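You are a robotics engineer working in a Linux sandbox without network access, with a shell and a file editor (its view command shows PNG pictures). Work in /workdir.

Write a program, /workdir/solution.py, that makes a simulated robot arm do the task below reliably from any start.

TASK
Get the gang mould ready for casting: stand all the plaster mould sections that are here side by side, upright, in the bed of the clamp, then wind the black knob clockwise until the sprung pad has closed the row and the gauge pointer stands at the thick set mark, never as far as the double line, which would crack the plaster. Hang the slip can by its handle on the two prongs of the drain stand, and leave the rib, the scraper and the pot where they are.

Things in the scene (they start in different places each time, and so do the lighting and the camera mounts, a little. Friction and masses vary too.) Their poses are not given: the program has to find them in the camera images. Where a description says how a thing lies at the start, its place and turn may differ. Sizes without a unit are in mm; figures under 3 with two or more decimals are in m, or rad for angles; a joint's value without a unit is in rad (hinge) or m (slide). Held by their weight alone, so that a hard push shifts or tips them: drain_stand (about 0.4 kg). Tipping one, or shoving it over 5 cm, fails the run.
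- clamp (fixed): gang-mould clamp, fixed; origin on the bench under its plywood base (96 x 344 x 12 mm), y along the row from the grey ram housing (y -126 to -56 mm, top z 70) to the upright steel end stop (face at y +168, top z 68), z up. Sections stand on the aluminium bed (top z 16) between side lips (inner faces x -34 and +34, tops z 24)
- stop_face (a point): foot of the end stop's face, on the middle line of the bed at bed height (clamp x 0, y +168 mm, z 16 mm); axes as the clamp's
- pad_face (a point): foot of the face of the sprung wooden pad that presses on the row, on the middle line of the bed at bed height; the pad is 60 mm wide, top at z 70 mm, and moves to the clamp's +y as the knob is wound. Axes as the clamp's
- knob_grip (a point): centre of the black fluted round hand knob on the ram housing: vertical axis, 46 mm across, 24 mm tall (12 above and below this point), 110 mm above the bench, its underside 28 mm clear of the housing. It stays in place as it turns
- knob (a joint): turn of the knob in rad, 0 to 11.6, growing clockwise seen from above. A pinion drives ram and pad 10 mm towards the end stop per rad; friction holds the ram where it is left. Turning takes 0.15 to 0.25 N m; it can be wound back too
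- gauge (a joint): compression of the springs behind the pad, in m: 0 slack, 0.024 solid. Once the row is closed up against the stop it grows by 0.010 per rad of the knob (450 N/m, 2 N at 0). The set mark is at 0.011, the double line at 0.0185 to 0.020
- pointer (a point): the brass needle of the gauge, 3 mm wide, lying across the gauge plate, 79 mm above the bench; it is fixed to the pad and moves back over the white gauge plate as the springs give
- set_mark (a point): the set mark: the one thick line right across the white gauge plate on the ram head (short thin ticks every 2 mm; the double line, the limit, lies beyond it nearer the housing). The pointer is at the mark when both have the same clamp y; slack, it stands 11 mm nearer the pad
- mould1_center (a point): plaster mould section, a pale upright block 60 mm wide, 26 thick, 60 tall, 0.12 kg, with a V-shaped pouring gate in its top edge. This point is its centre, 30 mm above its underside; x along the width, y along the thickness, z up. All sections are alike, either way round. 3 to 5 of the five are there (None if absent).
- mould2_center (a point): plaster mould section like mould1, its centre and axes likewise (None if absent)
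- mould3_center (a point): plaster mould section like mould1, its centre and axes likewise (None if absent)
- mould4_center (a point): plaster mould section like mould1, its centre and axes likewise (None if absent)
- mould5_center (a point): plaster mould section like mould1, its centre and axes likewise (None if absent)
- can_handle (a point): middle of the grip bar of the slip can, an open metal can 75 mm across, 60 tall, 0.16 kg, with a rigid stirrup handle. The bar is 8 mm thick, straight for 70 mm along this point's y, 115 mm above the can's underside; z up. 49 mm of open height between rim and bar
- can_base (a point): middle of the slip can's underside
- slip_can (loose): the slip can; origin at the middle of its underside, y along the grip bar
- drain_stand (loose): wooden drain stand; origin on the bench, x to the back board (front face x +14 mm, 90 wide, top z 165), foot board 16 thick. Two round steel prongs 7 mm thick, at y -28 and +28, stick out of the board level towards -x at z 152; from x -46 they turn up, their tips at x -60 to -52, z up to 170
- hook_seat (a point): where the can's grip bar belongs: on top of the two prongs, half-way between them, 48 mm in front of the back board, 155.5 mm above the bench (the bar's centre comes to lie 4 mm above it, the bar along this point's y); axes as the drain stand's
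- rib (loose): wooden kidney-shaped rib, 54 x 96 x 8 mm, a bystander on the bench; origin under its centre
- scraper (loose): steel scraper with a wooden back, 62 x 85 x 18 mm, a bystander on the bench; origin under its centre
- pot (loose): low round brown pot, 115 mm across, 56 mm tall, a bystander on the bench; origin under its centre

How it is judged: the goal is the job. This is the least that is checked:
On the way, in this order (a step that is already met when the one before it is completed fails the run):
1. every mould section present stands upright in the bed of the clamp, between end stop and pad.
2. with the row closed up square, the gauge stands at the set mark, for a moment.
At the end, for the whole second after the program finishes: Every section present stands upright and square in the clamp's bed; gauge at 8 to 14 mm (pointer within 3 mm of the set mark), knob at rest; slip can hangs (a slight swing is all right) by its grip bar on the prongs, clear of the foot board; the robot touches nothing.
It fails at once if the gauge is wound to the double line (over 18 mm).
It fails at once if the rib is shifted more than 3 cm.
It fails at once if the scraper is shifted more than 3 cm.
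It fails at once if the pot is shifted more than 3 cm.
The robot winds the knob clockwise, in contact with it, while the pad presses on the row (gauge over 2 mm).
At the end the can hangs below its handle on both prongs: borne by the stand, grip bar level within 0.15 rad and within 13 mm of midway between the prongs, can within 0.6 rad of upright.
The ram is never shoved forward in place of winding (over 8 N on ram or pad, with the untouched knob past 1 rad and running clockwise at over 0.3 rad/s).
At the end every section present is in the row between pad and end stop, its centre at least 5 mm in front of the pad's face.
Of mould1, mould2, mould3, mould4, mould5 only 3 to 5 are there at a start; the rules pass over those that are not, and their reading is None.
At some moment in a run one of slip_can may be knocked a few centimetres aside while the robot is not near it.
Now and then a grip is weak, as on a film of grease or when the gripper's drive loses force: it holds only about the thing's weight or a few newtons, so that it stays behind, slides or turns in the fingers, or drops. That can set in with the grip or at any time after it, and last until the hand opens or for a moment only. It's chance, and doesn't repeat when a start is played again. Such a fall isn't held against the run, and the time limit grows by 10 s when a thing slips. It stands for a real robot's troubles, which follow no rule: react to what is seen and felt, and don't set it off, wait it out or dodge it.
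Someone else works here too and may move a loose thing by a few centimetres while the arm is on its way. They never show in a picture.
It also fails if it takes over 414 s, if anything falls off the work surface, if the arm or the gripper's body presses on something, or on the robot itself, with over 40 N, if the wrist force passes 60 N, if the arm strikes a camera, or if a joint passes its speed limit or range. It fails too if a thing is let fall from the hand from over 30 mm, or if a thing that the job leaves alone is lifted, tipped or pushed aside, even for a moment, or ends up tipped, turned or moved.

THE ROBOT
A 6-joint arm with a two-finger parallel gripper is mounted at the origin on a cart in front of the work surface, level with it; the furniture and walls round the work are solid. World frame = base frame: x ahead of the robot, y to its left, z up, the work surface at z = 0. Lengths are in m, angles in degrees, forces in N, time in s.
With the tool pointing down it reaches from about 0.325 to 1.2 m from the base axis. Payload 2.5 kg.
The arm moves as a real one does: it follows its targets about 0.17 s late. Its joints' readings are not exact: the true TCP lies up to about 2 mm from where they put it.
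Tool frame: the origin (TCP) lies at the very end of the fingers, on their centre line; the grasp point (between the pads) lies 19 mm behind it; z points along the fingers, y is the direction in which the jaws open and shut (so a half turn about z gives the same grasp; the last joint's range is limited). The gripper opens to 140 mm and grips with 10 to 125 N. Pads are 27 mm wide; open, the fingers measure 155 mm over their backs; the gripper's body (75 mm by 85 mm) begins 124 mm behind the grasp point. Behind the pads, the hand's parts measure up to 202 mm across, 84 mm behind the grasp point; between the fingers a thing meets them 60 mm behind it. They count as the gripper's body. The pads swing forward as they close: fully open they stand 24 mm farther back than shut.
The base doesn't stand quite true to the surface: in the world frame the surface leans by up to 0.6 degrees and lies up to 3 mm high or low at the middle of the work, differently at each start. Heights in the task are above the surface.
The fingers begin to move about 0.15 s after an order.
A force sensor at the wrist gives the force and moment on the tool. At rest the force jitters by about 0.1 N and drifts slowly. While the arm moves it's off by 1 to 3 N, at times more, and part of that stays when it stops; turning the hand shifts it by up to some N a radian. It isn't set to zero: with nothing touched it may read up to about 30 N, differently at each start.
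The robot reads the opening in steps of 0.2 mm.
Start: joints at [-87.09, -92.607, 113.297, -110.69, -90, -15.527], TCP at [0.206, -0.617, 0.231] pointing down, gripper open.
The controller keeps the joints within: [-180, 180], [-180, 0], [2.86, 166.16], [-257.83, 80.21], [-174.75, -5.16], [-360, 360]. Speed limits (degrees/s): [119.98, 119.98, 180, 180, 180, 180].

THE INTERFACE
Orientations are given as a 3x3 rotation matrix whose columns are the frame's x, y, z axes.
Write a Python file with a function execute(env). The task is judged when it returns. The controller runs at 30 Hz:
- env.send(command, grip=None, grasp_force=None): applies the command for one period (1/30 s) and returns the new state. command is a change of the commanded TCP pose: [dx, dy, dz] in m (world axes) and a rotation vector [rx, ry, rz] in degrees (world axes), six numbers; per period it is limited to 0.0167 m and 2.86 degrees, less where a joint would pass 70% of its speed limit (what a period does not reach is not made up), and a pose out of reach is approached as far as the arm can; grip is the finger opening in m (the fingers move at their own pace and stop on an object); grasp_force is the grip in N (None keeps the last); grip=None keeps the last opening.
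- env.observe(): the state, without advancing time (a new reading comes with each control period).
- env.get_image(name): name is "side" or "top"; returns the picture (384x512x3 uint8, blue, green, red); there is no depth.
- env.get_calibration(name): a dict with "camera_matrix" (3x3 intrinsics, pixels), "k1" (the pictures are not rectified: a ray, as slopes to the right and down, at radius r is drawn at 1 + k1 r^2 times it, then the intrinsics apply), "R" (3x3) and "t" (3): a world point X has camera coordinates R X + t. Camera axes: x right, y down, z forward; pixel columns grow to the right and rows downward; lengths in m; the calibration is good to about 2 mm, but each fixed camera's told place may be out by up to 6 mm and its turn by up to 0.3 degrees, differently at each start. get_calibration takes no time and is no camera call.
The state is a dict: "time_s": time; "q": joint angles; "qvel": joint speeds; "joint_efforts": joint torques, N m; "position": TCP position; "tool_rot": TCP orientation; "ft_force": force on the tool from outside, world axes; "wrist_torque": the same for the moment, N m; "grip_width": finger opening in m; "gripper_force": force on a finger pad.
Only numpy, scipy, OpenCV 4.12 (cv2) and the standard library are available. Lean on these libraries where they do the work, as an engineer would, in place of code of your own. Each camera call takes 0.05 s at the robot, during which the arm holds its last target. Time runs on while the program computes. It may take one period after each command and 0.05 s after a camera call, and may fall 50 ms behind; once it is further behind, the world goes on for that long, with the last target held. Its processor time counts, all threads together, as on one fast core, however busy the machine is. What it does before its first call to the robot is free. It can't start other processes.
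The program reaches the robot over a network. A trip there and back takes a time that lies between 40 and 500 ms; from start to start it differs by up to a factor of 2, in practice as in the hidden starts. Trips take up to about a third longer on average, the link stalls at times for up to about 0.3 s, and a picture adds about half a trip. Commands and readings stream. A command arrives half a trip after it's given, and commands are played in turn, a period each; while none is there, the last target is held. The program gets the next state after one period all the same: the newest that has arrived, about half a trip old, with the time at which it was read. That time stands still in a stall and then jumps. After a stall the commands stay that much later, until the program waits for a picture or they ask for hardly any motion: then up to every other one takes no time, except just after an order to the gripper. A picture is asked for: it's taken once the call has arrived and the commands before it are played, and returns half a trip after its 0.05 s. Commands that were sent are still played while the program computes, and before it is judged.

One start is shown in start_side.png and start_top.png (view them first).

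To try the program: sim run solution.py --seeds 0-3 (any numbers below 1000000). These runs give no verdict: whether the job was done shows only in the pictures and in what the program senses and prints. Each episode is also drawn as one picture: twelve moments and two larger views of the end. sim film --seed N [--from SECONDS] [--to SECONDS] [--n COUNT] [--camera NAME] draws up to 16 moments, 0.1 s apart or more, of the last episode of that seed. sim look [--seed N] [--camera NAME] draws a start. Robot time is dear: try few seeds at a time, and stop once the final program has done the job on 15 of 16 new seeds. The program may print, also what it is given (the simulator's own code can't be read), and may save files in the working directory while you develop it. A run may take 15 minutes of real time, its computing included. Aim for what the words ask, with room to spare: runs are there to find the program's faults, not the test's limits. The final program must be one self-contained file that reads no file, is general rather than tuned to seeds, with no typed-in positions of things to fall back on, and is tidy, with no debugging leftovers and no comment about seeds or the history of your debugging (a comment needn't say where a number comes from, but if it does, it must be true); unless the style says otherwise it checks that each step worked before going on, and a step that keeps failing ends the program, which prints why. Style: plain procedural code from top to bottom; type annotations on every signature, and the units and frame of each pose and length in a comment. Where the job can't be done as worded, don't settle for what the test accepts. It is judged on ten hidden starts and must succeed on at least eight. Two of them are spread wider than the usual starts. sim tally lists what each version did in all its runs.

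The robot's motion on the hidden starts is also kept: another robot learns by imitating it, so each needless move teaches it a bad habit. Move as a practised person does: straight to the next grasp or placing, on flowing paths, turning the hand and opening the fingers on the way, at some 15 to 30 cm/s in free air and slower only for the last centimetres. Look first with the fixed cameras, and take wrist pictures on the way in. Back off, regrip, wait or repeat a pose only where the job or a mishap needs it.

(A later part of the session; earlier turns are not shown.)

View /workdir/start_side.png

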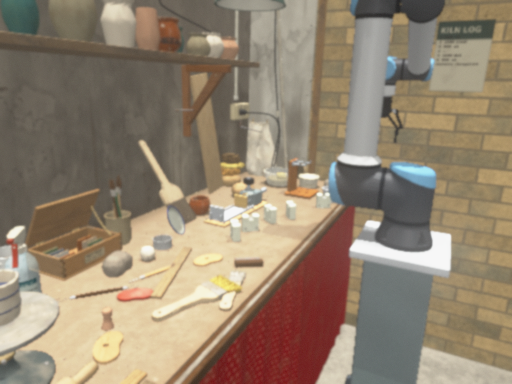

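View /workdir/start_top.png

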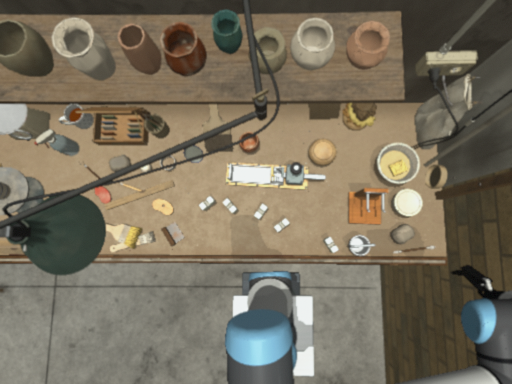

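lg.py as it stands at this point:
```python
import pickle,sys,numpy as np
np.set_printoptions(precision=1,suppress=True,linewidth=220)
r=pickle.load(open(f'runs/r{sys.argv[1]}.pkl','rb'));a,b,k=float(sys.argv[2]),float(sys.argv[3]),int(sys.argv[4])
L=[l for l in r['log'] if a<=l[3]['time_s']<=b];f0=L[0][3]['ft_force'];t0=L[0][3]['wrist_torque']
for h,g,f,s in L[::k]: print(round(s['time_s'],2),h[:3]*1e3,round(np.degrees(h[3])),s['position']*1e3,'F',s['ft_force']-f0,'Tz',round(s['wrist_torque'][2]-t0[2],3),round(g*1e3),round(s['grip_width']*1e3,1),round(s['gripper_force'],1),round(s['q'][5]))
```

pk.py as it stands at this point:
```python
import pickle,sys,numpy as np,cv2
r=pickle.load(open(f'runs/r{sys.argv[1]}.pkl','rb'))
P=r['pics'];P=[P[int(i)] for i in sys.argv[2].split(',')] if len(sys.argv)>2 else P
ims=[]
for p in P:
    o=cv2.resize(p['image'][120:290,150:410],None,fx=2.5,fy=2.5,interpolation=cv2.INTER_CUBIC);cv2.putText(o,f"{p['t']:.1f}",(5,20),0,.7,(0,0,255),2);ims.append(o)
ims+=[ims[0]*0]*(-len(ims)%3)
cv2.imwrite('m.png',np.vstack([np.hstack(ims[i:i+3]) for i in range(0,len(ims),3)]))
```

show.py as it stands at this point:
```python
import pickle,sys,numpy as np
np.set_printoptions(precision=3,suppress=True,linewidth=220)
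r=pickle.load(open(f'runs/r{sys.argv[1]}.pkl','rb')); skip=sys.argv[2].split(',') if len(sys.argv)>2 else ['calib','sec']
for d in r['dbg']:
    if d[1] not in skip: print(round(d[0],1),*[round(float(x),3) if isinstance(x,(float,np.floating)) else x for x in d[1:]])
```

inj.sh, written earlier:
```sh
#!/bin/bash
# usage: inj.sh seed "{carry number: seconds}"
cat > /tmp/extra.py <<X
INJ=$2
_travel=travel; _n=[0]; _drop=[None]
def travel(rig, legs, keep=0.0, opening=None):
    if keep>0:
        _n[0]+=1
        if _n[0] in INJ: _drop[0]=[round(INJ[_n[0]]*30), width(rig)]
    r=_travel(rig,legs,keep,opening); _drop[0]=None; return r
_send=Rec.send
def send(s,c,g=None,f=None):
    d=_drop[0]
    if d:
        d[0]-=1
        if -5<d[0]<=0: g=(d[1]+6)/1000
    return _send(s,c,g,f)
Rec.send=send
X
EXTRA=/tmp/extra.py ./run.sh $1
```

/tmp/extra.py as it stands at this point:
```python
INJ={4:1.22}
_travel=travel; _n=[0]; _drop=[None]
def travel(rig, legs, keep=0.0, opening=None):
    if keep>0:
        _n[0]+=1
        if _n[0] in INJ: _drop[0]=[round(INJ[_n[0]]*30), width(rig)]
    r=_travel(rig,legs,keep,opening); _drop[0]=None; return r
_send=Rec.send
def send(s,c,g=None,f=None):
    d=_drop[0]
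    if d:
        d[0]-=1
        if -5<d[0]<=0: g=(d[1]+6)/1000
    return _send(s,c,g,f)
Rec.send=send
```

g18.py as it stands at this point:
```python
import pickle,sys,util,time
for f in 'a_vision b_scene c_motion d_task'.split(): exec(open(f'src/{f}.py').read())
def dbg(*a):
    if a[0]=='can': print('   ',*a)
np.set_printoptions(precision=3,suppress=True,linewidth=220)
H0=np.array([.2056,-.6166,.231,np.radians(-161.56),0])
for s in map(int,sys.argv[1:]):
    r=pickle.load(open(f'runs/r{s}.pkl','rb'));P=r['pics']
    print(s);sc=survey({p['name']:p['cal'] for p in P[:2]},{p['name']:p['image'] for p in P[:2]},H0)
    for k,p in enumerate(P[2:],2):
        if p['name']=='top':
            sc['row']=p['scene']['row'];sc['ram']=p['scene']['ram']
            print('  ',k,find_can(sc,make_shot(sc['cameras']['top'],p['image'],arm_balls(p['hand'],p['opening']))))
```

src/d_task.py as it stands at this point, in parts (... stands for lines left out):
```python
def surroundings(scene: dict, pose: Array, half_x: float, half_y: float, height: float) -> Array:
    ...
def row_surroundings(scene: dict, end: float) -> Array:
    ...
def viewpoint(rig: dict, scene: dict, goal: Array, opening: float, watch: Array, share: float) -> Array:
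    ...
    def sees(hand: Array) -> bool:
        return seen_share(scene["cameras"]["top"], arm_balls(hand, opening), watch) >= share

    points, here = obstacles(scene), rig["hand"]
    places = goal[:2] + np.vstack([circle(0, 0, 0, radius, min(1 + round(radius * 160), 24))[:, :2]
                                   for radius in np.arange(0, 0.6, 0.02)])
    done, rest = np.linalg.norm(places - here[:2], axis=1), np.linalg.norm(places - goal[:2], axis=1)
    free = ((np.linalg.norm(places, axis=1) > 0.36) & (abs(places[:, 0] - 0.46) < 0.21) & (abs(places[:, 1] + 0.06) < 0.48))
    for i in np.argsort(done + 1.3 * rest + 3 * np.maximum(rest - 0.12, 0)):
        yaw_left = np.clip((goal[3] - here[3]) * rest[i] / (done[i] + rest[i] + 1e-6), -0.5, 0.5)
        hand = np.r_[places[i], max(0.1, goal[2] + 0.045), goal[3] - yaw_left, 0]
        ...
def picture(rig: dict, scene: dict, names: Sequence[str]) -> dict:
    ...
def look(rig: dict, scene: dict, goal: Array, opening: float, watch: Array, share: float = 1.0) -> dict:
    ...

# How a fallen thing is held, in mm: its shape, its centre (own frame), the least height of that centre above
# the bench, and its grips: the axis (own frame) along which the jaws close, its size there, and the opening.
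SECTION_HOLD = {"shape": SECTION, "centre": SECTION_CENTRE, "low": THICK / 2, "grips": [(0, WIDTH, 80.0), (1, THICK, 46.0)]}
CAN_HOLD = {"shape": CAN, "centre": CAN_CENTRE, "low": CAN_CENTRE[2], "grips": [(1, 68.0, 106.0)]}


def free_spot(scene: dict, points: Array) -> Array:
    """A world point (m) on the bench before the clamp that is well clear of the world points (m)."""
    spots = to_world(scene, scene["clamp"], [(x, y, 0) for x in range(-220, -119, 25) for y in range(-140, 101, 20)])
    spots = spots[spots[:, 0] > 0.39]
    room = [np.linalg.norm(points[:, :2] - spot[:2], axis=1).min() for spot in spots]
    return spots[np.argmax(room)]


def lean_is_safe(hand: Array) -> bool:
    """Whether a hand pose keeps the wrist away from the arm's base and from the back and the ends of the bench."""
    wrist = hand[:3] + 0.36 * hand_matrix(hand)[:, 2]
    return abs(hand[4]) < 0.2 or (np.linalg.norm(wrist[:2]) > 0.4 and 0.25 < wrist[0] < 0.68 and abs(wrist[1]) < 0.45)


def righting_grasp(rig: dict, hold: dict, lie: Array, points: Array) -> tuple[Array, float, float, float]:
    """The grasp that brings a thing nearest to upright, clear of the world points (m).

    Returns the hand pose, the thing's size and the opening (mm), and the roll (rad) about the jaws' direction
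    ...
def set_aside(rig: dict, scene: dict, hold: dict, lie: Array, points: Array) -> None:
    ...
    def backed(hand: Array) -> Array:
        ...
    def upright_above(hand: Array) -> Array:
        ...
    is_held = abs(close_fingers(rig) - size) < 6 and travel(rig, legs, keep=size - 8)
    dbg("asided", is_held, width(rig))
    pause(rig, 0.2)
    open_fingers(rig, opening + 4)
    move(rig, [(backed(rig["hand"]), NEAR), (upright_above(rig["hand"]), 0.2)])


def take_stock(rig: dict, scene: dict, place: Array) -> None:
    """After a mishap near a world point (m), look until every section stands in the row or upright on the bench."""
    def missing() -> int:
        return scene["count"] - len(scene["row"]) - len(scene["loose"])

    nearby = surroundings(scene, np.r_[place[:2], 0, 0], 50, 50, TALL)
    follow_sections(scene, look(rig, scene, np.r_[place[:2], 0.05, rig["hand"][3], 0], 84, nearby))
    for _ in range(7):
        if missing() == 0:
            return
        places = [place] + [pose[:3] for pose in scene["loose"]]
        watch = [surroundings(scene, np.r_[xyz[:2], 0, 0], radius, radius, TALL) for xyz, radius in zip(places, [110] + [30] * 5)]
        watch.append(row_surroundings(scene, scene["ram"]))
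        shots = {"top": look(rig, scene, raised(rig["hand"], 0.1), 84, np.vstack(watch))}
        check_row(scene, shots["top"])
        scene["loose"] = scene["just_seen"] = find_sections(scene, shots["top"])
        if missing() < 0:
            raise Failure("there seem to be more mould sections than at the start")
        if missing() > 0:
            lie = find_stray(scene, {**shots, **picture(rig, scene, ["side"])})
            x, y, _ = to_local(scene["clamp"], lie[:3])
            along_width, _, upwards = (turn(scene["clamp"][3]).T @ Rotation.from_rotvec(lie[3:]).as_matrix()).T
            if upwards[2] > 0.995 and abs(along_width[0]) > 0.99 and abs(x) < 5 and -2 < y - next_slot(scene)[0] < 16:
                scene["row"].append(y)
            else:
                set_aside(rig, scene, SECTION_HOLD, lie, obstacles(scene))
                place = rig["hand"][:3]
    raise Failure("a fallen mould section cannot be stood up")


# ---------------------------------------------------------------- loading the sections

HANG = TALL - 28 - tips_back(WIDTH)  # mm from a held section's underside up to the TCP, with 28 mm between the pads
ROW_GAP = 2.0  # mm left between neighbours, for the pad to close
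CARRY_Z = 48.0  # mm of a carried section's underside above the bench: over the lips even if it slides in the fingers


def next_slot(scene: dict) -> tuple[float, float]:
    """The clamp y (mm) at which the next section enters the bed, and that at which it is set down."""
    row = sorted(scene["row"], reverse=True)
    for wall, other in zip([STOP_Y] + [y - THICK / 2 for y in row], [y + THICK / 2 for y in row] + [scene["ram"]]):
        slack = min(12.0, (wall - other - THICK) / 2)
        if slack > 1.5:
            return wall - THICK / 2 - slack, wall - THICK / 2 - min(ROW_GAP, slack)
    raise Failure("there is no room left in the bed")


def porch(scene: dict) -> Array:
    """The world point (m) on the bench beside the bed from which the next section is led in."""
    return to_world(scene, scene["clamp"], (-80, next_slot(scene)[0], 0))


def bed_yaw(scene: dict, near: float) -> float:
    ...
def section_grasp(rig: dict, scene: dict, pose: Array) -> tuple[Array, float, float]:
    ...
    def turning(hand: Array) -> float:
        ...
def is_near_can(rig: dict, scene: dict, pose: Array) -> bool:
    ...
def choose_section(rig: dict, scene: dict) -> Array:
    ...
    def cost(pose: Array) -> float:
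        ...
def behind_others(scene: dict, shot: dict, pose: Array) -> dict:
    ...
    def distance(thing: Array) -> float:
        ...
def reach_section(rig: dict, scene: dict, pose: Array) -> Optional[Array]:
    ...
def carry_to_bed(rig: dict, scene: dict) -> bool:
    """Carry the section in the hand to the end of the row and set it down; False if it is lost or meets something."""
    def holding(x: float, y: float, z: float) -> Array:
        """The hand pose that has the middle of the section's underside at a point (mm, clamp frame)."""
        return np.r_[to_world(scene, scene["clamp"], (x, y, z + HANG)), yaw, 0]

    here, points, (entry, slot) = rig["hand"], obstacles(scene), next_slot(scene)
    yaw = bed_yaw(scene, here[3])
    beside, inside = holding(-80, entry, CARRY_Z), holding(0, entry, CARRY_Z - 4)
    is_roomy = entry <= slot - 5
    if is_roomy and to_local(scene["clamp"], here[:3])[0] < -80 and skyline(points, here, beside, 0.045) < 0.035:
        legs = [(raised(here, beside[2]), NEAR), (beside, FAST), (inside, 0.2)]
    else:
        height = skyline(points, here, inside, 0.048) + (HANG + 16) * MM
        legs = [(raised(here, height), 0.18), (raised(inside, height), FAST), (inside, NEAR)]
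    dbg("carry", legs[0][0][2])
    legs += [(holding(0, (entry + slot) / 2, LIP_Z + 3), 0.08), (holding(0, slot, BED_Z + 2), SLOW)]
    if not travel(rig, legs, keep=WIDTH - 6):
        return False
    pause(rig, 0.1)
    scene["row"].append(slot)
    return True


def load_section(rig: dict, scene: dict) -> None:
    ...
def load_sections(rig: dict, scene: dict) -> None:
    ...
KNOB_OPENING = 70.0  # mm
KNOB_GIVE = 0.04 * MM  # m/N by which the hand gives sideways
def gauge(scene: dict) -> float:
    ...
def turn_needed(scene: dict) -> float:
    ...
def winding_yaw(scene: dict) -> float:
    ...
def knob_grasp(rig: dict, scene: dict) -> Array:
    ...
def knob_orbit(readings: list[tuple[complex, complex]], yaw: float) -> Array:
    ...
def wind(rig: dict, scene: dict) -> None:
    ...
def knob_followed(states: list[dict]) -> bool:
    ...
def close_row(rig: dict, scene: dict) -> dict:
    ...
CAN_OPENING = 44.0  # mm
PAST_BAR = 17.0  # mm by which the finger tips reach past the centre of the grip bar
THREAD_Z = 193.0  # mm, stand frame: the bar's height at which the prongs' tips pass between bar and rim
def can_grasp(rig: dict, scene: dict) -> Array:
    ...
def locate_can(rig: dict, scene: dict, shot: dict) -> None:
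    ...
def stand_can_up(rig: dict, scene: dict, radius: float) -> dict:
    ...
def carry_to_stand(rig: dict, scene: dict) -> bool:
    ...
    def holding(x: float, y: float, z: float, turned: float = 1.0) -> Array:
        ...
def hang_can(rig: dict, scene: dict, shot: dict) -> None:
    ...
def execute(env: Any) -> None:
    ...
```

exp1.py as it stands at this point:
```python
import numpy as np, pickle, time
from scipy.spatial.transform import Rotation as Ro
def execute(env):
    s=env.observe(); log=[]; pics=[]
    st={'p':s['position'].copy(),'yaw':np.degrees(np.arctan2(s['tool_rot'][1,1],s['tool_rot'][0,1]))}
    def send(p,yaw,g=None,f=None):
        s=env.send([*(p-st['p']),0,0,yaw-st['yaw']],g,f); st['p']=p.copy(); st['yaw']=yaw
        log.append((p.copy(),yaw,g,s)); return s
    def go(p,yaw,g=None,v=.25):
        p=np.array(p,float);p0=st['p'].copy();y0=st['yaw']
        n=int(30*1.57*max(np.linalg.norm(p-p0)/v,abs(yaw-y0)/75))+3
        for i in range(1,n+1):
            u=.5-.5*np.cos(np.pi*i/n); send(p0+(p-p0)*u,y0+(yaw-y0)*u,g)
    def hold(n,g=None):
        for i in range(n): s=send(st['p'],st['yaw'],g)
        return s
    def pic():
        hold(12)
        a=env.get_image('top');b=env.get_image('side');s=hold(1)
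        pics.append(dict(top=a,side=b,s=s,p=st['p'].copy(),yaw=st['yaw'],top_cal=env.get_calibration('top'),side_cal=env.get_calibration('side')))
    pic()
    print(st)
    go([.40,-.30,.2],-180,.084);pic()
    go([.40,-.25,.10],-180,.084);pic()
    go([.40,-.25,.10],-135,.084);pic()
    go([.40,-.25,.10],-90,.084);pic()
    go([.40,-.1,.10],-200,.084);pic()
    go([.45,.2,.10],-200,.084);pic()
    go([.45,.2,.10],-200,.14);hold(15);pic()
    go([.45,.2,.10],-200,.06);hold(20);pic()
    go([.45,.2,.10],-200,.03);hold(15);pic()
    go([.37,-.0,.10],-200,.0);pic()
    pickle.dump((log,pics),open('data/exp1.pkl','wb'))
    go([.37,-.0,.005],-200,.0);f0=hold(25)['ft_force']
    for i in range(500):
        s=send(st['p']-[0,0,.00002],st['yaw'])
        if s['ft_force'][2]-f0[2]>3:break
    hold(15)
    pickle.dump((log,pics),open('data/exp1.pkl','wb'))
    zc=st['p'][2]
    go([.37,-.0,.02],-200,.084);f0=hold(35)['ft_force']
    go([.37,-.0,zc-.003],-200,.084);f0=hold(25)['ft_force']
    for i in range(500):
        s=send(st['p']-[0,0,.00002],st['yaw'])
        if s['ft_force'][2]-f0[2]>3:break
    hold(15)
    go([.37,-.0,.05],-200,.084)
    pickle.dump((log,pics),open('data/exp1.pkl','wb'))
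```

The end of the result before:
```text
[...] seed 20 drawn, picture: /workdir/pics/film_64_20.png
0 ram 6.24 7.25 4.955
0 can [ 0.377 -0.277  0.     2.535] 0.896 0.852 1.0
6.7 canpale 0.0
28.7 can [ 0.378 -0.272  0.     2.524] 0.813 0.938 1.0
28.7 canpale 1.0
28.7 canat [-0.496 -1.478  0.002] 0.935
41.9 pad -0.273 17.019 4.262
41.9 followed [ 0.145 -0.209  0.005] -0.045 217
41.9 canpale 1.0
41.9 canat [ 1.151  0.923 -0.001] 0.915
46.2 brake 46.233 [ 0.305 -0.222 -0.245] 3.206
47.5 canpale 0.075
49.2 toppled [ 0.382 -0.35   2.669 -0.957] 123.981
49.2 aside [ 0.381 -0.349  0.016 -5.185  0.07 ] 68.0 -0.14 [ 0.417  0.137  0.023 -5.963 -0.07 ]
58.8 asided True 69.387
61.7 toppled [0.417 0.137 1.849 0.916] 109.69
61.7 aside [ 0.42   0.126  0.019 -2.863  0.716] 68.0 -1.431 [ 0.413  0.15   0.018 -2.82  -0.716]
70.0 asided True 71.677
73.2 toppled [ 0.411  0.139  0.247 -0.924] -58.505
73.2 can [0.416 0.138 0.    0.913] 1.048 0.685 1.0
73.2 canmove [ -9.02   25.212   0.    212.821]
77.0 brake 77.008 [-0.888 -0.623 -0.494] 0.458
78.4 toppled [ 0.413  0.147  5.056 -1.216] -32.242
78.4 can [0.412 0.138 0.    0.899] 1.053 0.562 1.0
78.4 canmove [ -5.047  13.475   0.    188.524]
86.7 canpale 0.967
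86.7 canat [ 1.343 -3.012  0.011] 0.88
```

```bash
cd /workdir && python3 lg.py 20 75.0 77.3 2 | cut -c1-150; python3 pk.py 20 11,12,13,14
```

View /workdir/m.png

```text
75.16 [415.5 138.6  99.3] -128 [396.9 169.7 141.5] F [0. 0. 0.] Tz 0.0 44 44.0 0.0 46
75.22 [415.5 138.6  98.2] -128 [404.5 157.5 139.1] F [ 1.  -1.4 -0.3] Tz 0.017 44 44.0 0.0 41
75.31 [415.5 138.6  98.1] -128 [410.6 147.3 133.8] F [ 0.7 -1.8 -0.9] Tz 0.03 0 44.0 0.0 37
75.38 [415.5 138.6  98.1] -128 [412.8 143.2 130.7] F [-0.  -0.9 -0.5] Tz 0.017 0 44.0 0.0 35
75.44 [415.5 138.6  98.1] -128 [414.2 141.  127.7] F [ 0.3 -0.2 -0. ] Tz 0.021 0 44.0 0.0 34
75.45 [415.5 138.6  98.1] -128 [414.4 140.8 127.3] F [ 0.1 -0.2  0.1] Tz 0.03 0 44.0 0.0 34
75.5 [415.5 138.6  98.1] -128 [415.  139.8 123.4] F [ 0.4  0.7 -0.2] Tz 0.016 0 44.0 0.0 33
75.65 [415.5 138.6  98.1] -128 [415.4 138.9 109.1] F [ 0.1  0.  -0.6] Tz 0.024 0 44.0 0.0 33
75.67 [415.5 138.6  98.1] -128 [415.4 138.8 107.1] F [ 0.3  0.1 -0.7] Tz 0.028 0 44.0 0.0 33
75.74 [415.5 138.6  98.1] -128 [415.3 138.7 102.9] F [ 0.1 -0.3 -1.1] Tz 0.023 0 44.0 0.0 33
75.83 [415.5 138.6  98.1] -128 [415.3 138.7  99.8] F [ 0.6  0.5 -0.4] Tz 0.021 0 44.0 0.0 33
75.91 [415.5 138.6  98.1] -128 [415.4 138.7  98.8] F [ 0.3  0.2 -0.2] Tz 0.017 0 38.0 0.0 33
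75.97 [415.5 138.6  98.1] -128 [415.4 138.7  98.4] F [ 0.5  0.3 -0.1] Tz 0.033 0 21.8 0.0 33
76.05 [415.5 138.6  98.1] -128 [415.5 138.7  98.3] F [ 0.8  0.6 -1.4] Tz 0.05 0 7.1 12.5 33
76.12 [415.5 138.6  98.1] -128 [415.4 138.7  98.2] F [ 0.5  0.2 -0.3] Tz 0.021 0 7.1 12.6 33
76.12 [415.5 138.6  98.2] -128 [415.4 138.7  98.2] F [ 0.5  0.2 -0.3] Tz 0.021 0 7.1 12.6 33
76.17 [415.5 138.6  98.9] -128 [415.4 138.6  98.1] F [0.1 0.3 0.1] Tz 0.013 0 7.1 12.6 33
76.32 [415.5 138.6 101.6] -128 [415.5 138.6  98.1] F [0.  0.2 0.2] Tz 0.027 0 7.1 12.6 33
76.38 [415.5 138.6 106.9] -128 [415.5 138.7  98.1] F [-0.   0.3  0.2] Tz 0.027 0 7.1 12.6 33
76.44 [415.5 138.6 114.1] -128 [415.5 138.7  98.1] F [0.  0.3 0.1] Tz 0.028 0 7.1 12.6 33
76.51 [415.5 137.2 121.5] -128 [415.4 138.7  98.1] F [ 0.3  0.1 -0.1] Tz 0.022 0 7.1 10.1 33
76.57 [415.8 132.2 127.2] -128 [415.5 138.7  98.1] F [ 0.2  0.2 -0.3] Tz 0.025 0 7.3 9.9 33
76.63 [416.3 122.6 130.8] -130 [415.4 138.7  98.2] F [ 0.5  0.2 -1.1] Tz 0.032 0 7.3 9.9 33
76.71 [417.  109.4 132.9] -131 [415.3 138.7  98.9] F [ 0.3  0.3 -1.6] Tz 0.022 0 7.3 9.7 33
76.78 [417.8  94.9 134.3] -133 [415.2 138.7 100.9] F [ 0.3 -0.3 -1.6] Tz 0.027 0 7.3 9.4 33
76.84 [418.5  80.3 135.7] -135 [415.2 138.7 104.8] F [ 0.6  0.3 -2. ] Tz 0.032 0 7.1 8.8 33
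76.9 [419.3  65.7 137.1] -136 [415.3 138.5 109.6] F [ 0.4  0.2 -1.1] Tz 0.022 0 7.1 8.1 33
76.97 [420.1  51.2 138.4] -138 [415.5 137.3 115.9] F [0.6 1.5 2.6] Tz 0.027 0 5.7 5.0 33
77.04 [420.8  36.6 139.8] -140 [416.  133.2 122.7] F [0.8 0.8 0. ] Tz 0.018 0 0.0 0.0 33
77.12 [421.3  28.6 140.6] -141 [416.5 124.9 127.6] F [-0.4  1.5 -0.6] Tz 0.02 0 0.0 0.0 32
77.18 [421.3  27.1 140.7] -141 [417.2 114.2 130.7] F [-0.8  1.2 -0.3] Tz 0.016 0 0.0 0.0 32
77.22 [421.3  27.1 140.7] -141 [417.5 108.  131.9] F [-1.4  0.8 -0.9] Tz 0.021 36 0.0 0.0 32
77.28 [421.3  27.1 140.7] -141 [418.2  94.8 133.8] F [-0.7 -1.   0.1] Tz 0.016 36 0.0 0.0 32
```

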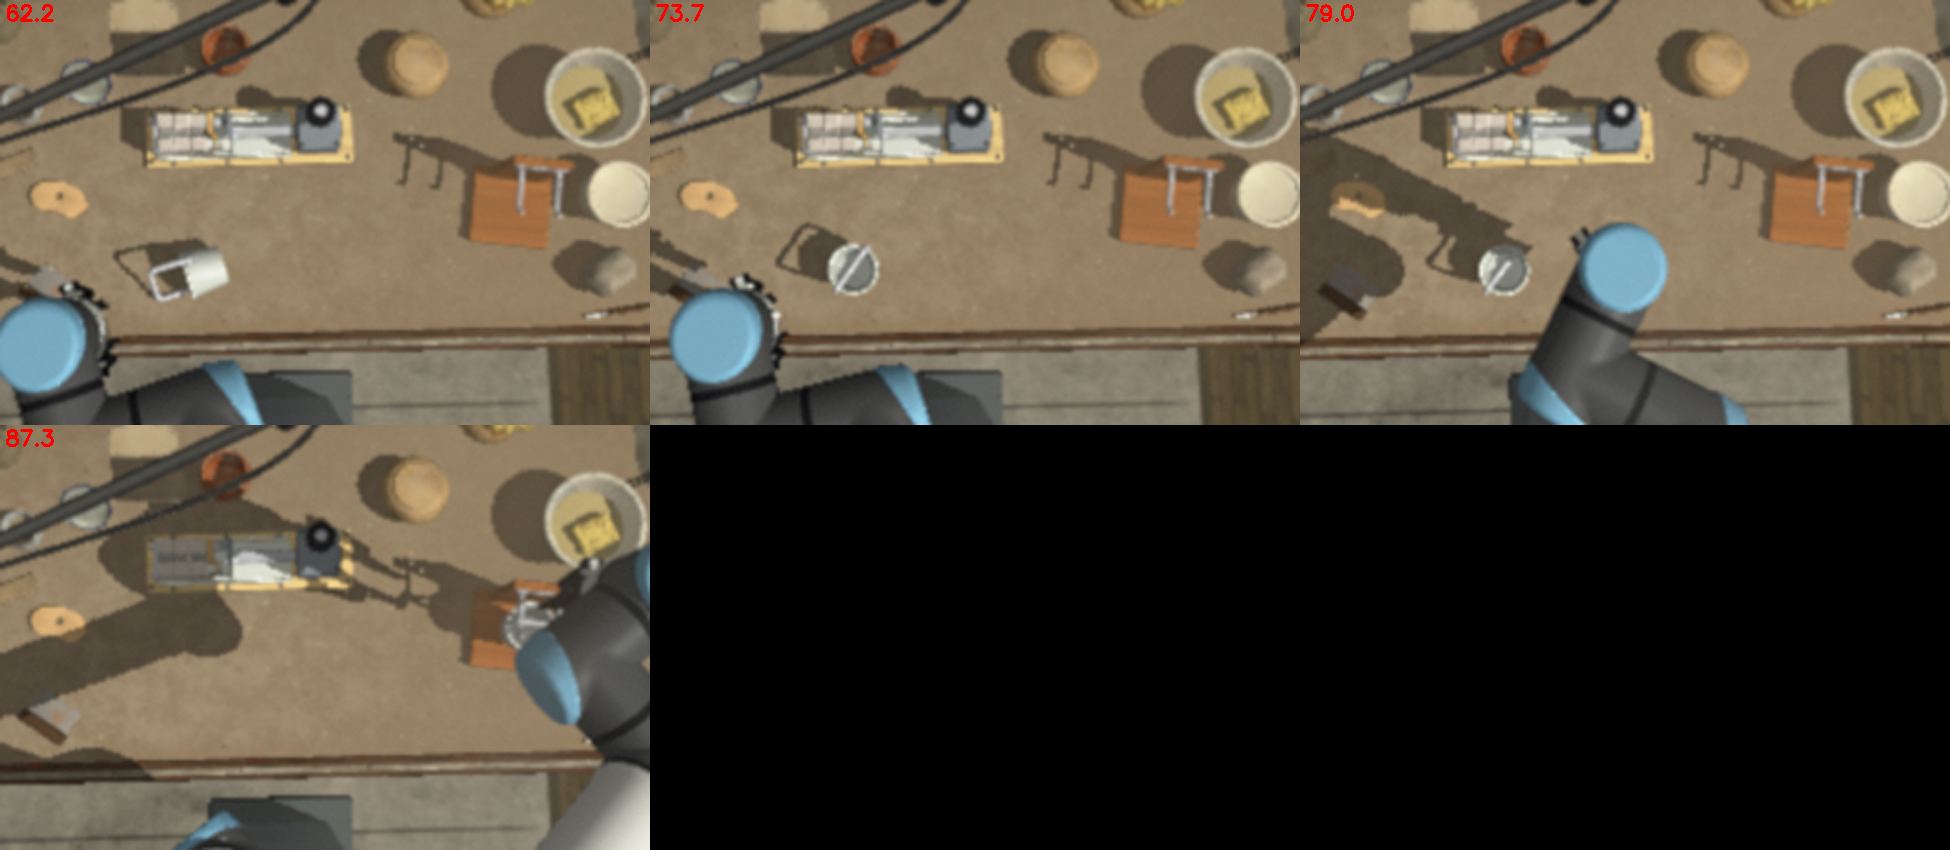

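```bash
cd /workdir && export OMP_NUM_THREADS=1 OPENBLAS_NUM_THREADS=1; sed -i 's/if -5<d\[0\]<=0: g=(d\[1\]+6)/if -9<d[0]<=0: g=(d[1]+6)/' inj.sh; F="calib,sec,tie,hand,cap,check,stand,can,canmove,knob,wound,clamp,canat,canpale,ram"; ./inj.sh 21 "{2:1.15}"; python3 show.py 21 $F; ./inj.sh 22 "{2:1.5}"; python3 show.py 22 $F; ./inj.sh 13 "{1:1.7}"; python3 show.py 13 $F
```

```text
seed 21: ran (53.23 s, 1.57 s of it while the program computed)
  peaks (forces smoothed over 0.04 s; joint_speed as a share of its limit): {'wrist_N': 26.56, 'joint_speed': 0.53}; upsets: ['slip_can knocked at 29.0 s']
  printed:
    Done: 3 sections are clamped and the can hangs on the stand.
seed 21 drawn, picture: /workdir/pics/film_65_21.png
5.0 grasp [ 0.478 -0.145  0.03  -3.628  0.   ] 84.0 47.434
8.9 carry 0.122
14.2 grasp [ 0.441  0.238  0.029 -2.815  0.   ] 84.0 49.995
16.8 carry 0.077
22.6 grasp [ 0.452  0.103  0.03  -0.269  0.   ] 84.0 49.151
25.3 carry 0.077
29.6 row [3.574 2.618] -0.956 0.884 0.327
29.6 row [-1.595  0.967] -0.444 0.861 0.327
29.6 row [0.251 0.615] 0.43 0.905 0.374
43.5 pad -0.253 12.762 5.767
43.5 followed [ 0.151 -0.081 -0.238] -0.037 205
seed 22: ran (55.6 s, 1.51 s of it while the program computed)
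  peaks (forces smoothed over 0.04 s; joint_speed as a share of its limit): {'wrist_N': 23.41, 'joint_speed': 0.51}
  printed:
    Done: 3 sections are clamped and the can hangs on the stand.
seed 22 drawn, picture: /workdir/pics/film_66_22.png
5.7 grasp [ 0.468  0.03   0.027 -2.01   0.   ] 84.0 64.005
9.6 carry 0.111
14.2 grasp [ 0.484  0.211  0.026 -2.385  0.   ] 84.0 36.741
17.0 carry 0.074
21.7 grasp [0.464 0.332 0.026 1.528 0.   ] 84.0 93.051
26.6 carry 0.074
31.9 row [-0.719 -0.207] -2.239 0.842 0.327
31.9 row [ 2.128 -1.097] -0.699 0.926 0.337
31.9 row [ 0.047 -0.148] 0.029 0.865 0.346
46.1 pad 1.091 10.802 5.88
46.1 followed [0.151 0.098 0.291] -0.03 215
seed 13: ran (94.38 s, 4.56 s of it while the program computed)
  peaks (forces smoothed over 0.04 s; joint_speed as a share of its limit): {'wrist_N': 11.57, 'joint_speed': 0.58}; upsets: ['mould1 was moved 32 mm at 10.2 s', 'slip_can knocked at 45.5 s']
  printed:
    A section slipped from the fingers.
    A section slipped from the fingers.
    The can slipped from the fingers or does not hang.
    Done: 3 sections are clamped and the can hangs on the stand.
seed 13 drawn, picture: /workdir/pics/film_67_13.png
4.6 grasp [ 0.426 -0.129  0.028 -3.848  0.   ] 84.0 40.539
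7.9 carry 0.167
10.6 brake 10.6 [-0.346 -1.162 -0.041] 45.571
15.4 stray [0.444 0.232] [0.434 0.23  0.031] [ 0.98  -0.2   -0.021  0.198  0.978 -0.071  0.034  0.065  0.997] [0, 8047, 13603, 7306] 0.797
15.4 aside [ 0.434  0.23   0.024 -3.343  0.035] 60.0 -0.071 [ 0.402  0.295  0.027 -2.509 -0.035]
22.0 asided True 59.998
25.8 stray [0.3   0.168] [0.281 0.172 0.014] [ 0.794  0.607  0.028 -0.03  -0.007  1.     0.607 -0.794  0.013] [16889, 20314, 0, 17972] 0.653
25.8 aside [ 0.282  0.17   0.016 -2.489 -0.779] 60.0 1.558 [ 0.415  0.175  0.036 -2.747  0.779]
33.7 asided True 59.54
36.8 grasp [ 0.401  0.297  0.029 -2.524  0.   ] 84.0 55.101
39.6 carry 0.077
44.0 grasp [ 0.418  0.177  0.029 -2.693  0.   ] 84.0 26.457
46.4 carry 0.077
51.8 grasp [ 0.429 -0.035  0.028 -0.657  0.   ] 84.0 40.311
54.2 carry 0.077
55.3 brake 55.267 [-0.441 -1.28   0.244] 44.884
56.6 grasp [ 0.43  -0.035  0.028 -0.663  0.   ] 84.0 40.305
59.4 carry 0.077
65.4 row [1.223 2.925] 1.436 0.856 0.266
65.4 row [0.215 3.652] -3.938 0.83 0.326
65.4 row [ 0.014 -0.045] 0.146 0.925 0.316
79.6 pad -0.416 12.617 4.594
79.6 followed [0.152 0.415 0.282] -0.033 228
83.2 brake 83.158 [-0.028 -1.397  1.003] 2.519
85.0 toppled [ 0.429 -0.359  4.357 -1.03 ] -50.383
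```

```bash
cd /workdir && python3 lg.py 21 17.4 20 3 | cut -c1-140; python3 show.py 13 calib,tie,hand,cap | sed -n '/^10.6/,/^26/p'; python3 pk.py 13 0,4,5,7,8,10
```

View /workdir/m.png

```text
17.46 [441.9 237.9  65.1] -161 [441.7 238.2  29.7] F [0. 0. 0.] Tz 0.0 0 59.8 10.6 79
17.57 [448.5 234.1  73.9] -163 [441.7 238.3  29.7] F [0.1 0.1 0.1] Tz 0.007 0 59.8 10.6 79
17.68 [466.2 224.   77.1] -166 [441.7 238.2  29.8] F [ 3.8  0.8 -9.4] Tz 0.027 0 59.8 10.1 79
17.74 [489.9 210.3  77.4] -171 [441.3 238.2  30.4] F [  3.2   0.6 -11.2] Tz 0.03 0 59.8 10.3 79
17.84 [513.9 197.3  77.3] -175 [441.2 238.1  34.4] F [  2.6   0.3 -11.5] Tz 0.019 0 59.8 10.3 79
17.93 [536.4 189.4  76.9] -178 [441.2 238.2  41.7] F [  2.8   0.1 -11.4] Tz 0.014 0 59.8 10.3 79
18.03 [557.  187.7  76. ] -178 [441.4 238.1  52.2] F [  3.3   0.3 -10.3] Tz 0.016 0 59.8 10.3 79
18.07 [577.  188.2  75. ] -178 [441.6 238.1  55.9] F [  3.3   0.9 -10.1] Tz 0.024 66 59.8 10.3 79
18.17 [595.6 188.8  73.5] -178 [444.9 236.3  66.1] F [  1.1   2.3 -10.4] Tz 0.038 66 59.8 10.3 80
18.33 [607.2 190.1  69.7] -178 [466.9 223.9  75.3] F [  1.1   0.7 -11. ] Tz 0.033 66 59.5 12.9 82
18.46 [610.2 192.   63.2] -178 [493.8 208.9  77. ] F [  2.9   0.8 -10.2] Tz 0.033 0 59.5 12.9 85
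18.56 [610.2 194.2  56.9] -178 [516.5 198.   77.3] F [  3.2  -0.3 -10.6] Tz 0.035 0 59.5 12.9 88
18.67 [610.2 196.2  52.5] -178 [540.  191.2  76.8] F [ 2.1 -0.3 -9.4] Tz 0.04 0 59.5 12.9 89
18.77 [610.1 197.9  49.3] -178 [560.7 189.   75.9] F [  3.4  -0.5 -11.1] Tz 0.037 0 59.5 12.9 90
18.8 [610.1 198.8  47.6] -178 [567.4 188.8  75.6] F [  4.   -0.2 -10. ] Tz 0.04 0 64.6 0.0 90
18.9 [610.1 199.   47.3] -178 [586.3 188.9  74.3] F [  3.1  -0.3 -10.2] Tz 0.043 0 65.7 0.2 90
19.06 [610.1 199.   47.3] -178 [604.9 190.5  68.3] F [ 4.8 -0.1 -8.8] Tz 0.041 0 65.7 0.0 90
19.13 [610.1 199.   47.3] -178 [608.7 191.9  64.6] F [ 0.  -0.3 10.3] Tz 0.023 84 62.7 9.5 90
19.2 [610.1 199.   47.3] -178 [610.3 193.   61.5] F [ 0.6 -0.7 10.1] Tz 0.007 84 62.7 9.6 90
19.3 [610.1 199.   47.3] -178 [611.2 194.6  57.4] F [ 1.  -1.5  9.7] Tz -0.021 84 62.7 9.6 90
19.41 [610.1 199.   49.1] -178 [611.5 196.4  53.5] F [ 2.6 -1.7  8.9] Tz -0.027 84 62.7 9.7 91
19.53 [610.1 199.   60.8] -178 [611.6 197.9  50.4] F [ 0.7 -1.9 13.4] Tz -0.002 84 62.7 11.7 91
19.63 [609.1 198.4  81.1] -177 [610.7 198.6  48.5] F [ 1.8 -1.3 -3.2] Tz 0.01 84 61.8 9.2 91
19.77 [605.1 196.   94. ] -173 [610.4 198.9  47.7] F [ 3.2  0.3 -9.3] Tz 0.03 84 67.6 0.0 91
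19.86 [598.2 191.8  96.5] -166 [610.1 199.   47.4] F [ 3.4  0.3 -9.5] Tz 0.038 84 83.6 0.0 91
19.96 [590.6 187.2  96.5] -158 [610.1 199.   47.3] F [ 3.3  0.4 -9.6] Tz 0.028 84 84.0 0.0 91
10.6 brake 10.6 [-0.346 -1.162 -0.041] 45.571
12.3 sec [ 0.429 -0.034  0.     2.488] 0.94 0.981 0.28
12.3 sec [0.453 0.225 0.    2.179] 0.704 0.824 -0.08
14.4 sec [ 0.429 -0.034  0.     2.489] 0.94 0.982 0.285
14.4 sec [0.435 0.232 0.    2.906] 0.843 0.974 0.271
15.4 stray [0.444 0.232] [0.434 0.23  0.031] [ 0.98  -0.2   -0.021  0.198  0.978 -0.071  0.034  0.065  0.997] [0, 8047, 13603, 7306] 0.797
15.4 aside [ 0.434  0.23   0.024 -3.343  0.035] 60.0 -0.071 [ 0.402  0.295  0.027 -2.509 -0.035]
22.0 asided True 59.998
24.8 sec [ 0.429 -0.034  0.     2.487] 0.944 0.982 0.287
24.8 sec [0.4   0.297 0.    0.6  ] 0.863 0.982 0.285
25.8 stray [0.3   0.168] [0.281 0.172 0.014] [ 0.794  0.607  0.028 -0.03  -0.007  1.     0.607 -0.794  0.013] [16889, 20314, 0, 17972] 0.653
25.8 aside [ 0.282  0.17   0.016 -2.489 -0.779] 60.0 1.558 [ 0.415  0.175  0.036 -2.747  0.779]
33.7 asided True 59.54
36.8 sec [ 0.429 -0.034  0.     2.485] 0.943 0.982 0.287
36.8 sec [0.418 0.177 0.    0.449] 0.938 0.981 0.225
36.8 sec [0.401 0.297 0.    0.618] 0.843 0.977 0.278
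36.8 grasp [ 0.401  0.297  0.029 -2.524  0.   ] 84.0 55.101
39.6 carry 0.077
44.0 check [ 0.019 -0.211] 0.962 1.0
44.0 grasp [ 0.418  0.177  0.029 -2.693  0.   ] 84.0 26.457
46.4 carry 0.077
51.8 check [ 0.154 -0.339] 0.954 1.0
51.8 grasp [ 0.429 -0.035  0.028 -0.657  0.   ] 84.0 40.311
54.2 carry 0.077
55.3 brake 55.267 [-0.441 -1.28   0.244] 44.884
56.6 sec [ 0.43  -0.035  0.     2.479] 0.943 0.984 0.288
56.6 sec [ 0.451 -0.371  0.     1.044] 0.726 0.82 -0.115
56.6 sec [ 0.419 -0.387  0.    -0.105] 0.688 0.617 -0.02
56.6 grasp [ 0.43  -0.035  0.028 -0.663  0.   ] 84.0 40.305
59.4 carry 0.077
65.4 row [1.223 2.925] 1.436 0.856 0.266
65.4 row [0.215 3.652] -3.938 0.83 0.326
65.4 row [ 0.014 -0.045] 0.146 0.925 0.316
65.4 stand [-0.065  0.038  0.     0.142]
65.4 can [ 0.425 -0.362  0.     2.083] 1.015 0.882 1.0
65.4 canmove [ 14.904 -37.599   0.      1.13 ]
68.1 knob 45.571 [-1.578 -0.24   1.634] 9.973 [0.571 0.085 0.089 2.223 0.   ]
76.6 wound [-0.486 -0.291]
79.6 pad -0.416 12.617 4.594
79.6 followed [0.152 0.415 0.282] -0.033 228
79.6 stand [ 0.206 -0.073  0.     0.198]
79.6 canpale 1.0
79.6 canat [-0.546  1.085  0.004] 0.746
83.2 brake 83.158 [-0.028 -1.397  1.003] 2.519
85.0 toppled [ 0.429 -0.359  4.357 -1.03 ] -50.383
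85.0 stand [-0.15   0.047  0.     0.115]
85.0 can [ 0.426 -0.361  0.     2.076] 1.026 0.779 1.0
85.0 canmove [ -6.214  -9.437   0.    167.625]
92.0 canpale 1.0
92.0 canat [ 0.228  1.003 -0.   ] 0.939
```

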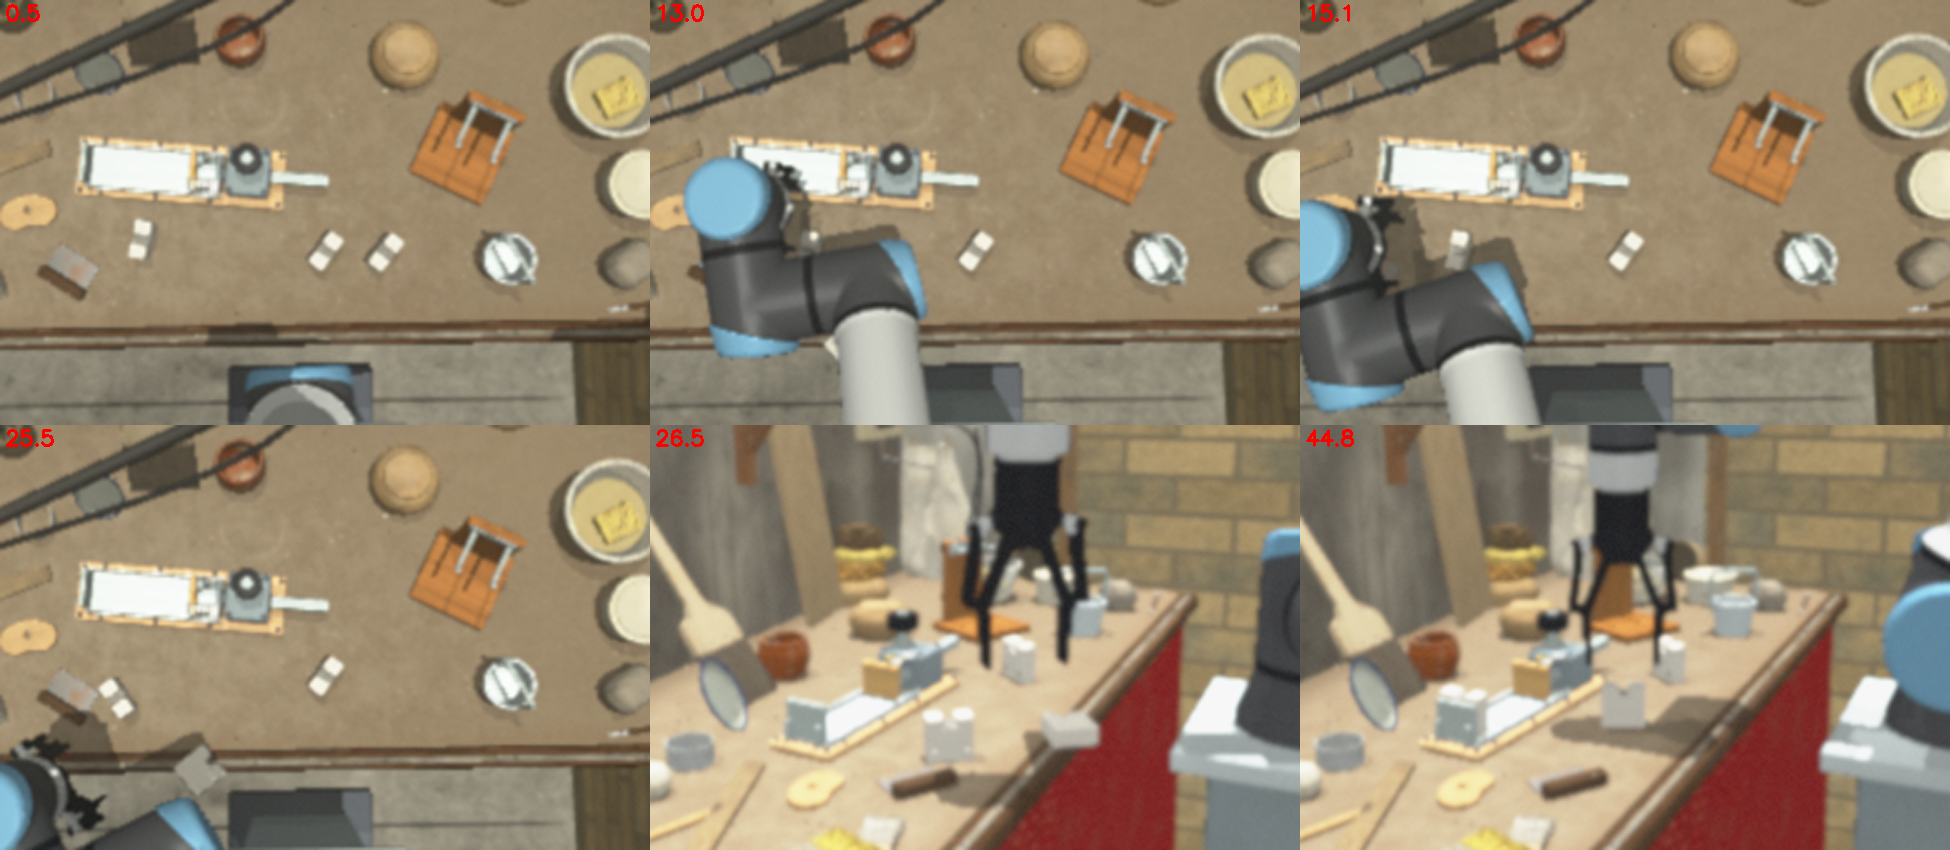

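```bash
cd /workdir && export OMP_NUM_THREADS=1 OPENBLAS_NUM_THREADS=1; python3 - <<'E'
def sub(p,a,b):
    s=open(p).read(); assert s.count(a)==1,(p,a,s.count(a)); open(p,'w').write(s.replace(a,b))
def between(p,a,b,new):
    s=open(p).read(); i=s.index(a); j=s.index(b,i); open(p,'w').write(s[:i]+new+s[j:])
A,B,C,D=[f'src/{f}.py' for f in 'a_vision b_scene c_motion d_task'.split()]
between(D,'def free_spot','def lean_is_safe','''def free_spot(scene: dict, points: Array) -> Array:
    """A world point (m) on the bench before the clamp that is well clear of the world points (m) and of all clutter."""
    first = {**scene["first"]["top"], "camera": scene["cameras"]["top"]}
    is_odd = abs(covering(first, scene["first_solids"])["paleness"]) > 0.12
    rows, columns = np.nonzero(cv2.erode(is_odd.astype(np.uint8), np.ones((4, 4), np.uint8)))
    clutter = unproject(first["camera"], scene["bench"], np.c_[columns, rows].astype(float), 0.01)
    spots = to_world(scene, scene["clamp"], [(x, y, 0) for x in range(-220, -119, 25) for y in range(-200, 101, 20)])
    spots = spots[np.linalg.norm(spots, axis=1) > 0.39]
    room, _ = KDTree(np.vstack([points, clutter])[:, :2]).query(spots[:, :2])
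    return spots[np.argmax(room)]


''')
sub(A,'from scipy.spatial.transform','from scipy.spatial import KDTree\nfrom scipy.spatial.transform')
between(D,'def take_stock','# ---------------------------------------------------------------- loading','''def take_stock(rig: dict, scene: dict, place: Array) -> None:
    """After a mishap near a world point (m), look until every section stands in the row or upright on the bench."""
    def missing() -> int:
        return scene["count"] - len(scene["row"]) - len(scene["loose"])

    def around(point: Array, radius: float) -> Array:
        return surroundings(scene, np.r_[point[:2], 0, 0], radius, radius, TALL)

    others = [around(pose, 70) for pose in scene["loose"]] + [row_surroundings(scene, scene["ram"])]
    if np.linalg.norm(to_local(pose_on(scene["clamp"], (0, 90, 0)), place)[:2]) > 60:  # it may just have stayed behind
        follow_sections(scene, look(rig, scene, np.r_[place[:2], 0.05, rig["hand"][3], 0], 84, around(place, 50)))
    radius = 160  # mm; a fallen section may bounce a long way
    for _ in range(7):
        if missing() == 0:
            return
        shots = {"top": look(rig, scene, raised(rig["hand"], 0.1), 84, np.vstack(others + [around(place, radius)]))}
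        check_row(scene, shots["top"])
        scene["loose"] = scene["just_seen"] = find_sections(scene, shots["top"])
        if missing() < 0:
            raise Failure("there seem to be more mould sections than at the start")
        if missing() > 0:
            lie = find_stray(scene, {**shots, **picture(rig, scene, ["side"])})
            x, y, _ = to_local(scene["clamp"], lie[:3])
            along_width, _, upwards = (turn(scene["clamp"][3]).T @ Rotation.from_rotvec(lie[3:]).as_matrix()).T
            if upwards[2] > 0.99 and abs(along_width[0]) > 0.98 and abs(x) < 5 and -2 < y - next_slot(scene)[0] < 16:
                scene["row"].append(y)
            else:
                set_aside(rig, scene, SECTION_HOLD, lie, obstacles(scene))
                place, radius = rig["hand"][:3], 110
    raise Failure("a fallen mould section cannot be stood up")


''')
between(D,'    beside, inside = holding(-80','    dbg("carry"','''    x, y, _ = to_local(scene["clamp"], here[:3])
    route, inside = [holding(PORCH_X, entry, CARRY_Z)], holding(0, entry, CARRY_Z - 4)
    if x > PORCH_X and y < entry - 60:  # round the ram housing
        route.insert(0, np.r_[holding(PORCH_X, y + 20, CARRY_Z)[:3], here[3:]])
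    highest = max(skyline(points, start, end, 0.045) for start, end in zip([here, *route], route))
    if highest < 0.035 and entry <= slot - 5:  # the lower it goes, the less comes of a slip
        legs = [(raised(here, route[0][2]), NEAR), *[(hand, FAST) for hand in route], (inside, 0.2)]
    else:
        highest, direct = max(highest, skyline(points, route[-1], inside, 0.048)), skyline(points, here, inside, 0.048)
        if direct < highest + 0.02:
            highest, route = direct, []
        height = highest + (HANG + 14) * MM
        legs = [(raised(here, height), 0.18), *[(raised(hand, height), FAST) for hand in (*route, inside)], (inside, NEAR)]
''')
sub(D,'(-80, next_slot(scene)[0], 0)','(PORCH_X, next_slot(scene)[0], 0)')
sub(D,'''

def next_slot''','''PORCH_X = -85.0  # mm, clamp frame: the lane in front of the clamp along which sections are brought


def next_slot''')
sub(D,'''        hand = np.r_[places[i], max(0.1, goal[2] + 0.045), goal[3] - yaw_left, 0]''','''        hand = np.r_[places[i], max(0.1 + min(rest[i], 0.3) / 5, goal[2] + 0.045), goal[3] - yaw_left, 0]''')
E
sed -i 's/if -9<d\[0\]<=0: g=(d\[1\]+6)/if -13<d[0]<=0: g=(d[1]+8)/' inj.sh; F="calib,sec,tie,hand,cap,check,stand,can,canmove,knob,wound,clamp,canat,canpale,ram"; ./inj.sh 21 "{2:0.95}"; python3 show.py 21 $F; ./inj.sh 16 "{1:1.6, 4:1.25}"; python3 show.py 16 $F
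```

```text
seed 21: ran (62.16 s, 1.72 s of it while the program computed)
  peaks (forces smoothed over 0.04 s; joint_speed as a share of its limit): {'wrist_N': 26.08, 'joint_speed': 0.52}; upsets: ['slip_can knocked at 29.0 s']
  printed:
    A section slipped from the fingers.
    Done: 3 sections are clamped and the can hangs on the stand.
seed 21 drawn, picture: /workdir/pics/film_68_21.png
5.0 grasp [ 0.478 -0.145  0.029 -3.628  0.   ] 84.0 47.478
8.7 carry 0.12
13.9 grasp [ 0.441  0.238  0.029 -2.815  0.   ] 84.0 49.996
16.5 carry 0.077
20.8 row [4.252 2.04 ] 0.435 0.921 0.403
23.6 grasp [ 0.527  0.185  0.029 -3.101  0.   ] 84.0 11.33
26.4 carry 0.077
31.7 grasp [ 0.453  0.102  0.029 -0.262  0.   ] 84.0 49.248
34.4 carry 0.077
38.7 row [4.776 1.985] -0.27 0.899 0.401
38.7 row [0.343 0.936] 0.009 0.844 0.401
38.7 row [ 0.042 -0.087] 0.751 0.839 0.388
52.6 pad -0.245 12.955 5.726
52.6 followed [ 0.148 -0.083 -0.234] -0.026 207
seed 16: stopped at 80.63 s: the force at the wrist passed 60 N (80.63 s, 8.22 s of it while the program computed)
  peaks (forces smoothed over 0.04 s; joint_speed as a share of its limit): {'wrist_N': 60.17, 'joint_speed': 0.59}; upsets: ['mould1 was moved 20 mm at 9.5 s']
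  printed:
    A section slipped from the fingers.
seed 16 drawn, picture: /workdir/pics/film_69_16.png
4.4 grasp [ 0.416 -0.081  0.03  -3.05   0.   ] 84.0 56.334
7.2 carry 0.121
9.9 brake 9.925 [1.025 1.374 1.344] 51.754
13.2 stray [0.54 0.16] [0.538 0.16  0.031] [-0.011 -0.014 -1.    -0.06  -0.998  0.014 -0.998  0.06   0.01 ] [1319, 319, 23914, 62] 0.643
13.2 aside [ 0.538  0.16   0.027 -4.772  0.005] 26.0 -0.01 [ 0.402 -0.083  0.031 -3.346 -0.005]
22.6 asided True 25.648
26.3 stray [ 0.404 -0.084] [ 0.399 -0.081  0.033] [ 0.122 -0.064  0.99   0.971 -0.201 -0.132  0.208  0.977  0.038] [1815, 202, 20240, 1965] 0.714
26.3 aside [ 0.4   -0.077  0.037 -3.346  0.766] 26.0 -1.533 [ 0.402 -0.088  0.039 -3.347 -0.766]
33.4 asided True 25.419
37.3 stray [ 0.404 -0.084] [ 0.402 -0.08   0.032] [-0.004 -0.043  0.999 -0.983  0.185  0.005 -0.185 -0.982 -0.043] [168, 316, 19135, 6] 0.704
37.3 aside [ 0.402 -0.08   0.028 -3.328 -0.022] 26.0 0.043 [ 0.402 -0.084  0.03  -3.347  0.022]
43.2 asided True 25.648
46.9 stray [ 0.404 -0.088] [ 0.399 -0.084  0.033] [ 0.109 -0.056  0.992 -0.973  0.198  0.118 -0.203 -0.979 -0.033] [499, 1550, 18425, 1546] 0.713
46.9 aside [ 0.399 -0.084  0.029 -3.342 -0.017] 26.0 0.033 [ 0.402 -0.084  0.032 -3.347  0.017]
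52.6 asided True 25.648
56.3 stray [ 0.404 -0.088] [ 0.399 -0.084  0.033] [ 0.112 -0.045  0.993 -0.973  0.197  0.119 -0.201 -0.979 -0.022] [365, 1945, 18390, 181] 0.713
56.3 aside [ 0.399 -0.084  0.028 -3.341 -0.011] 26.0 0.022 [ 0.402 -0.084  0.032 -3.347  0.011]
62.1 asided True 25.648
65.7 stray [ 0.404 -0.084] [ 0.4   -0.083  0.033] [ 0.091 -0.05   0.995 -0.976  0.195  0.099 -0.199 -0.98  -0.031] [300, 1798, 19210, 1006] 0.711
65.7 aside [ 0.4   -0.083  0.028 -3.339 -0.016] 26.0 0.031 [ 0.402 -0.084  0.031 -3.347  0.016]
71.4 asided True 25.648
75.0 stray [ 0.404 -0.088] [ 0.399 -0.084  0.033] [ 0.109 -0.051  0.993 -0.981  0.159  0.116 -0.163 -0.986 -0.033] [298, 2867, 19498, 1422] 0.716
75.0 aside [ 0.399 -0.084  0.028 -3.302 -0.017] 26.0 0.033 [ 0.402 -0.084  0.031 -3.347  0.017]
```

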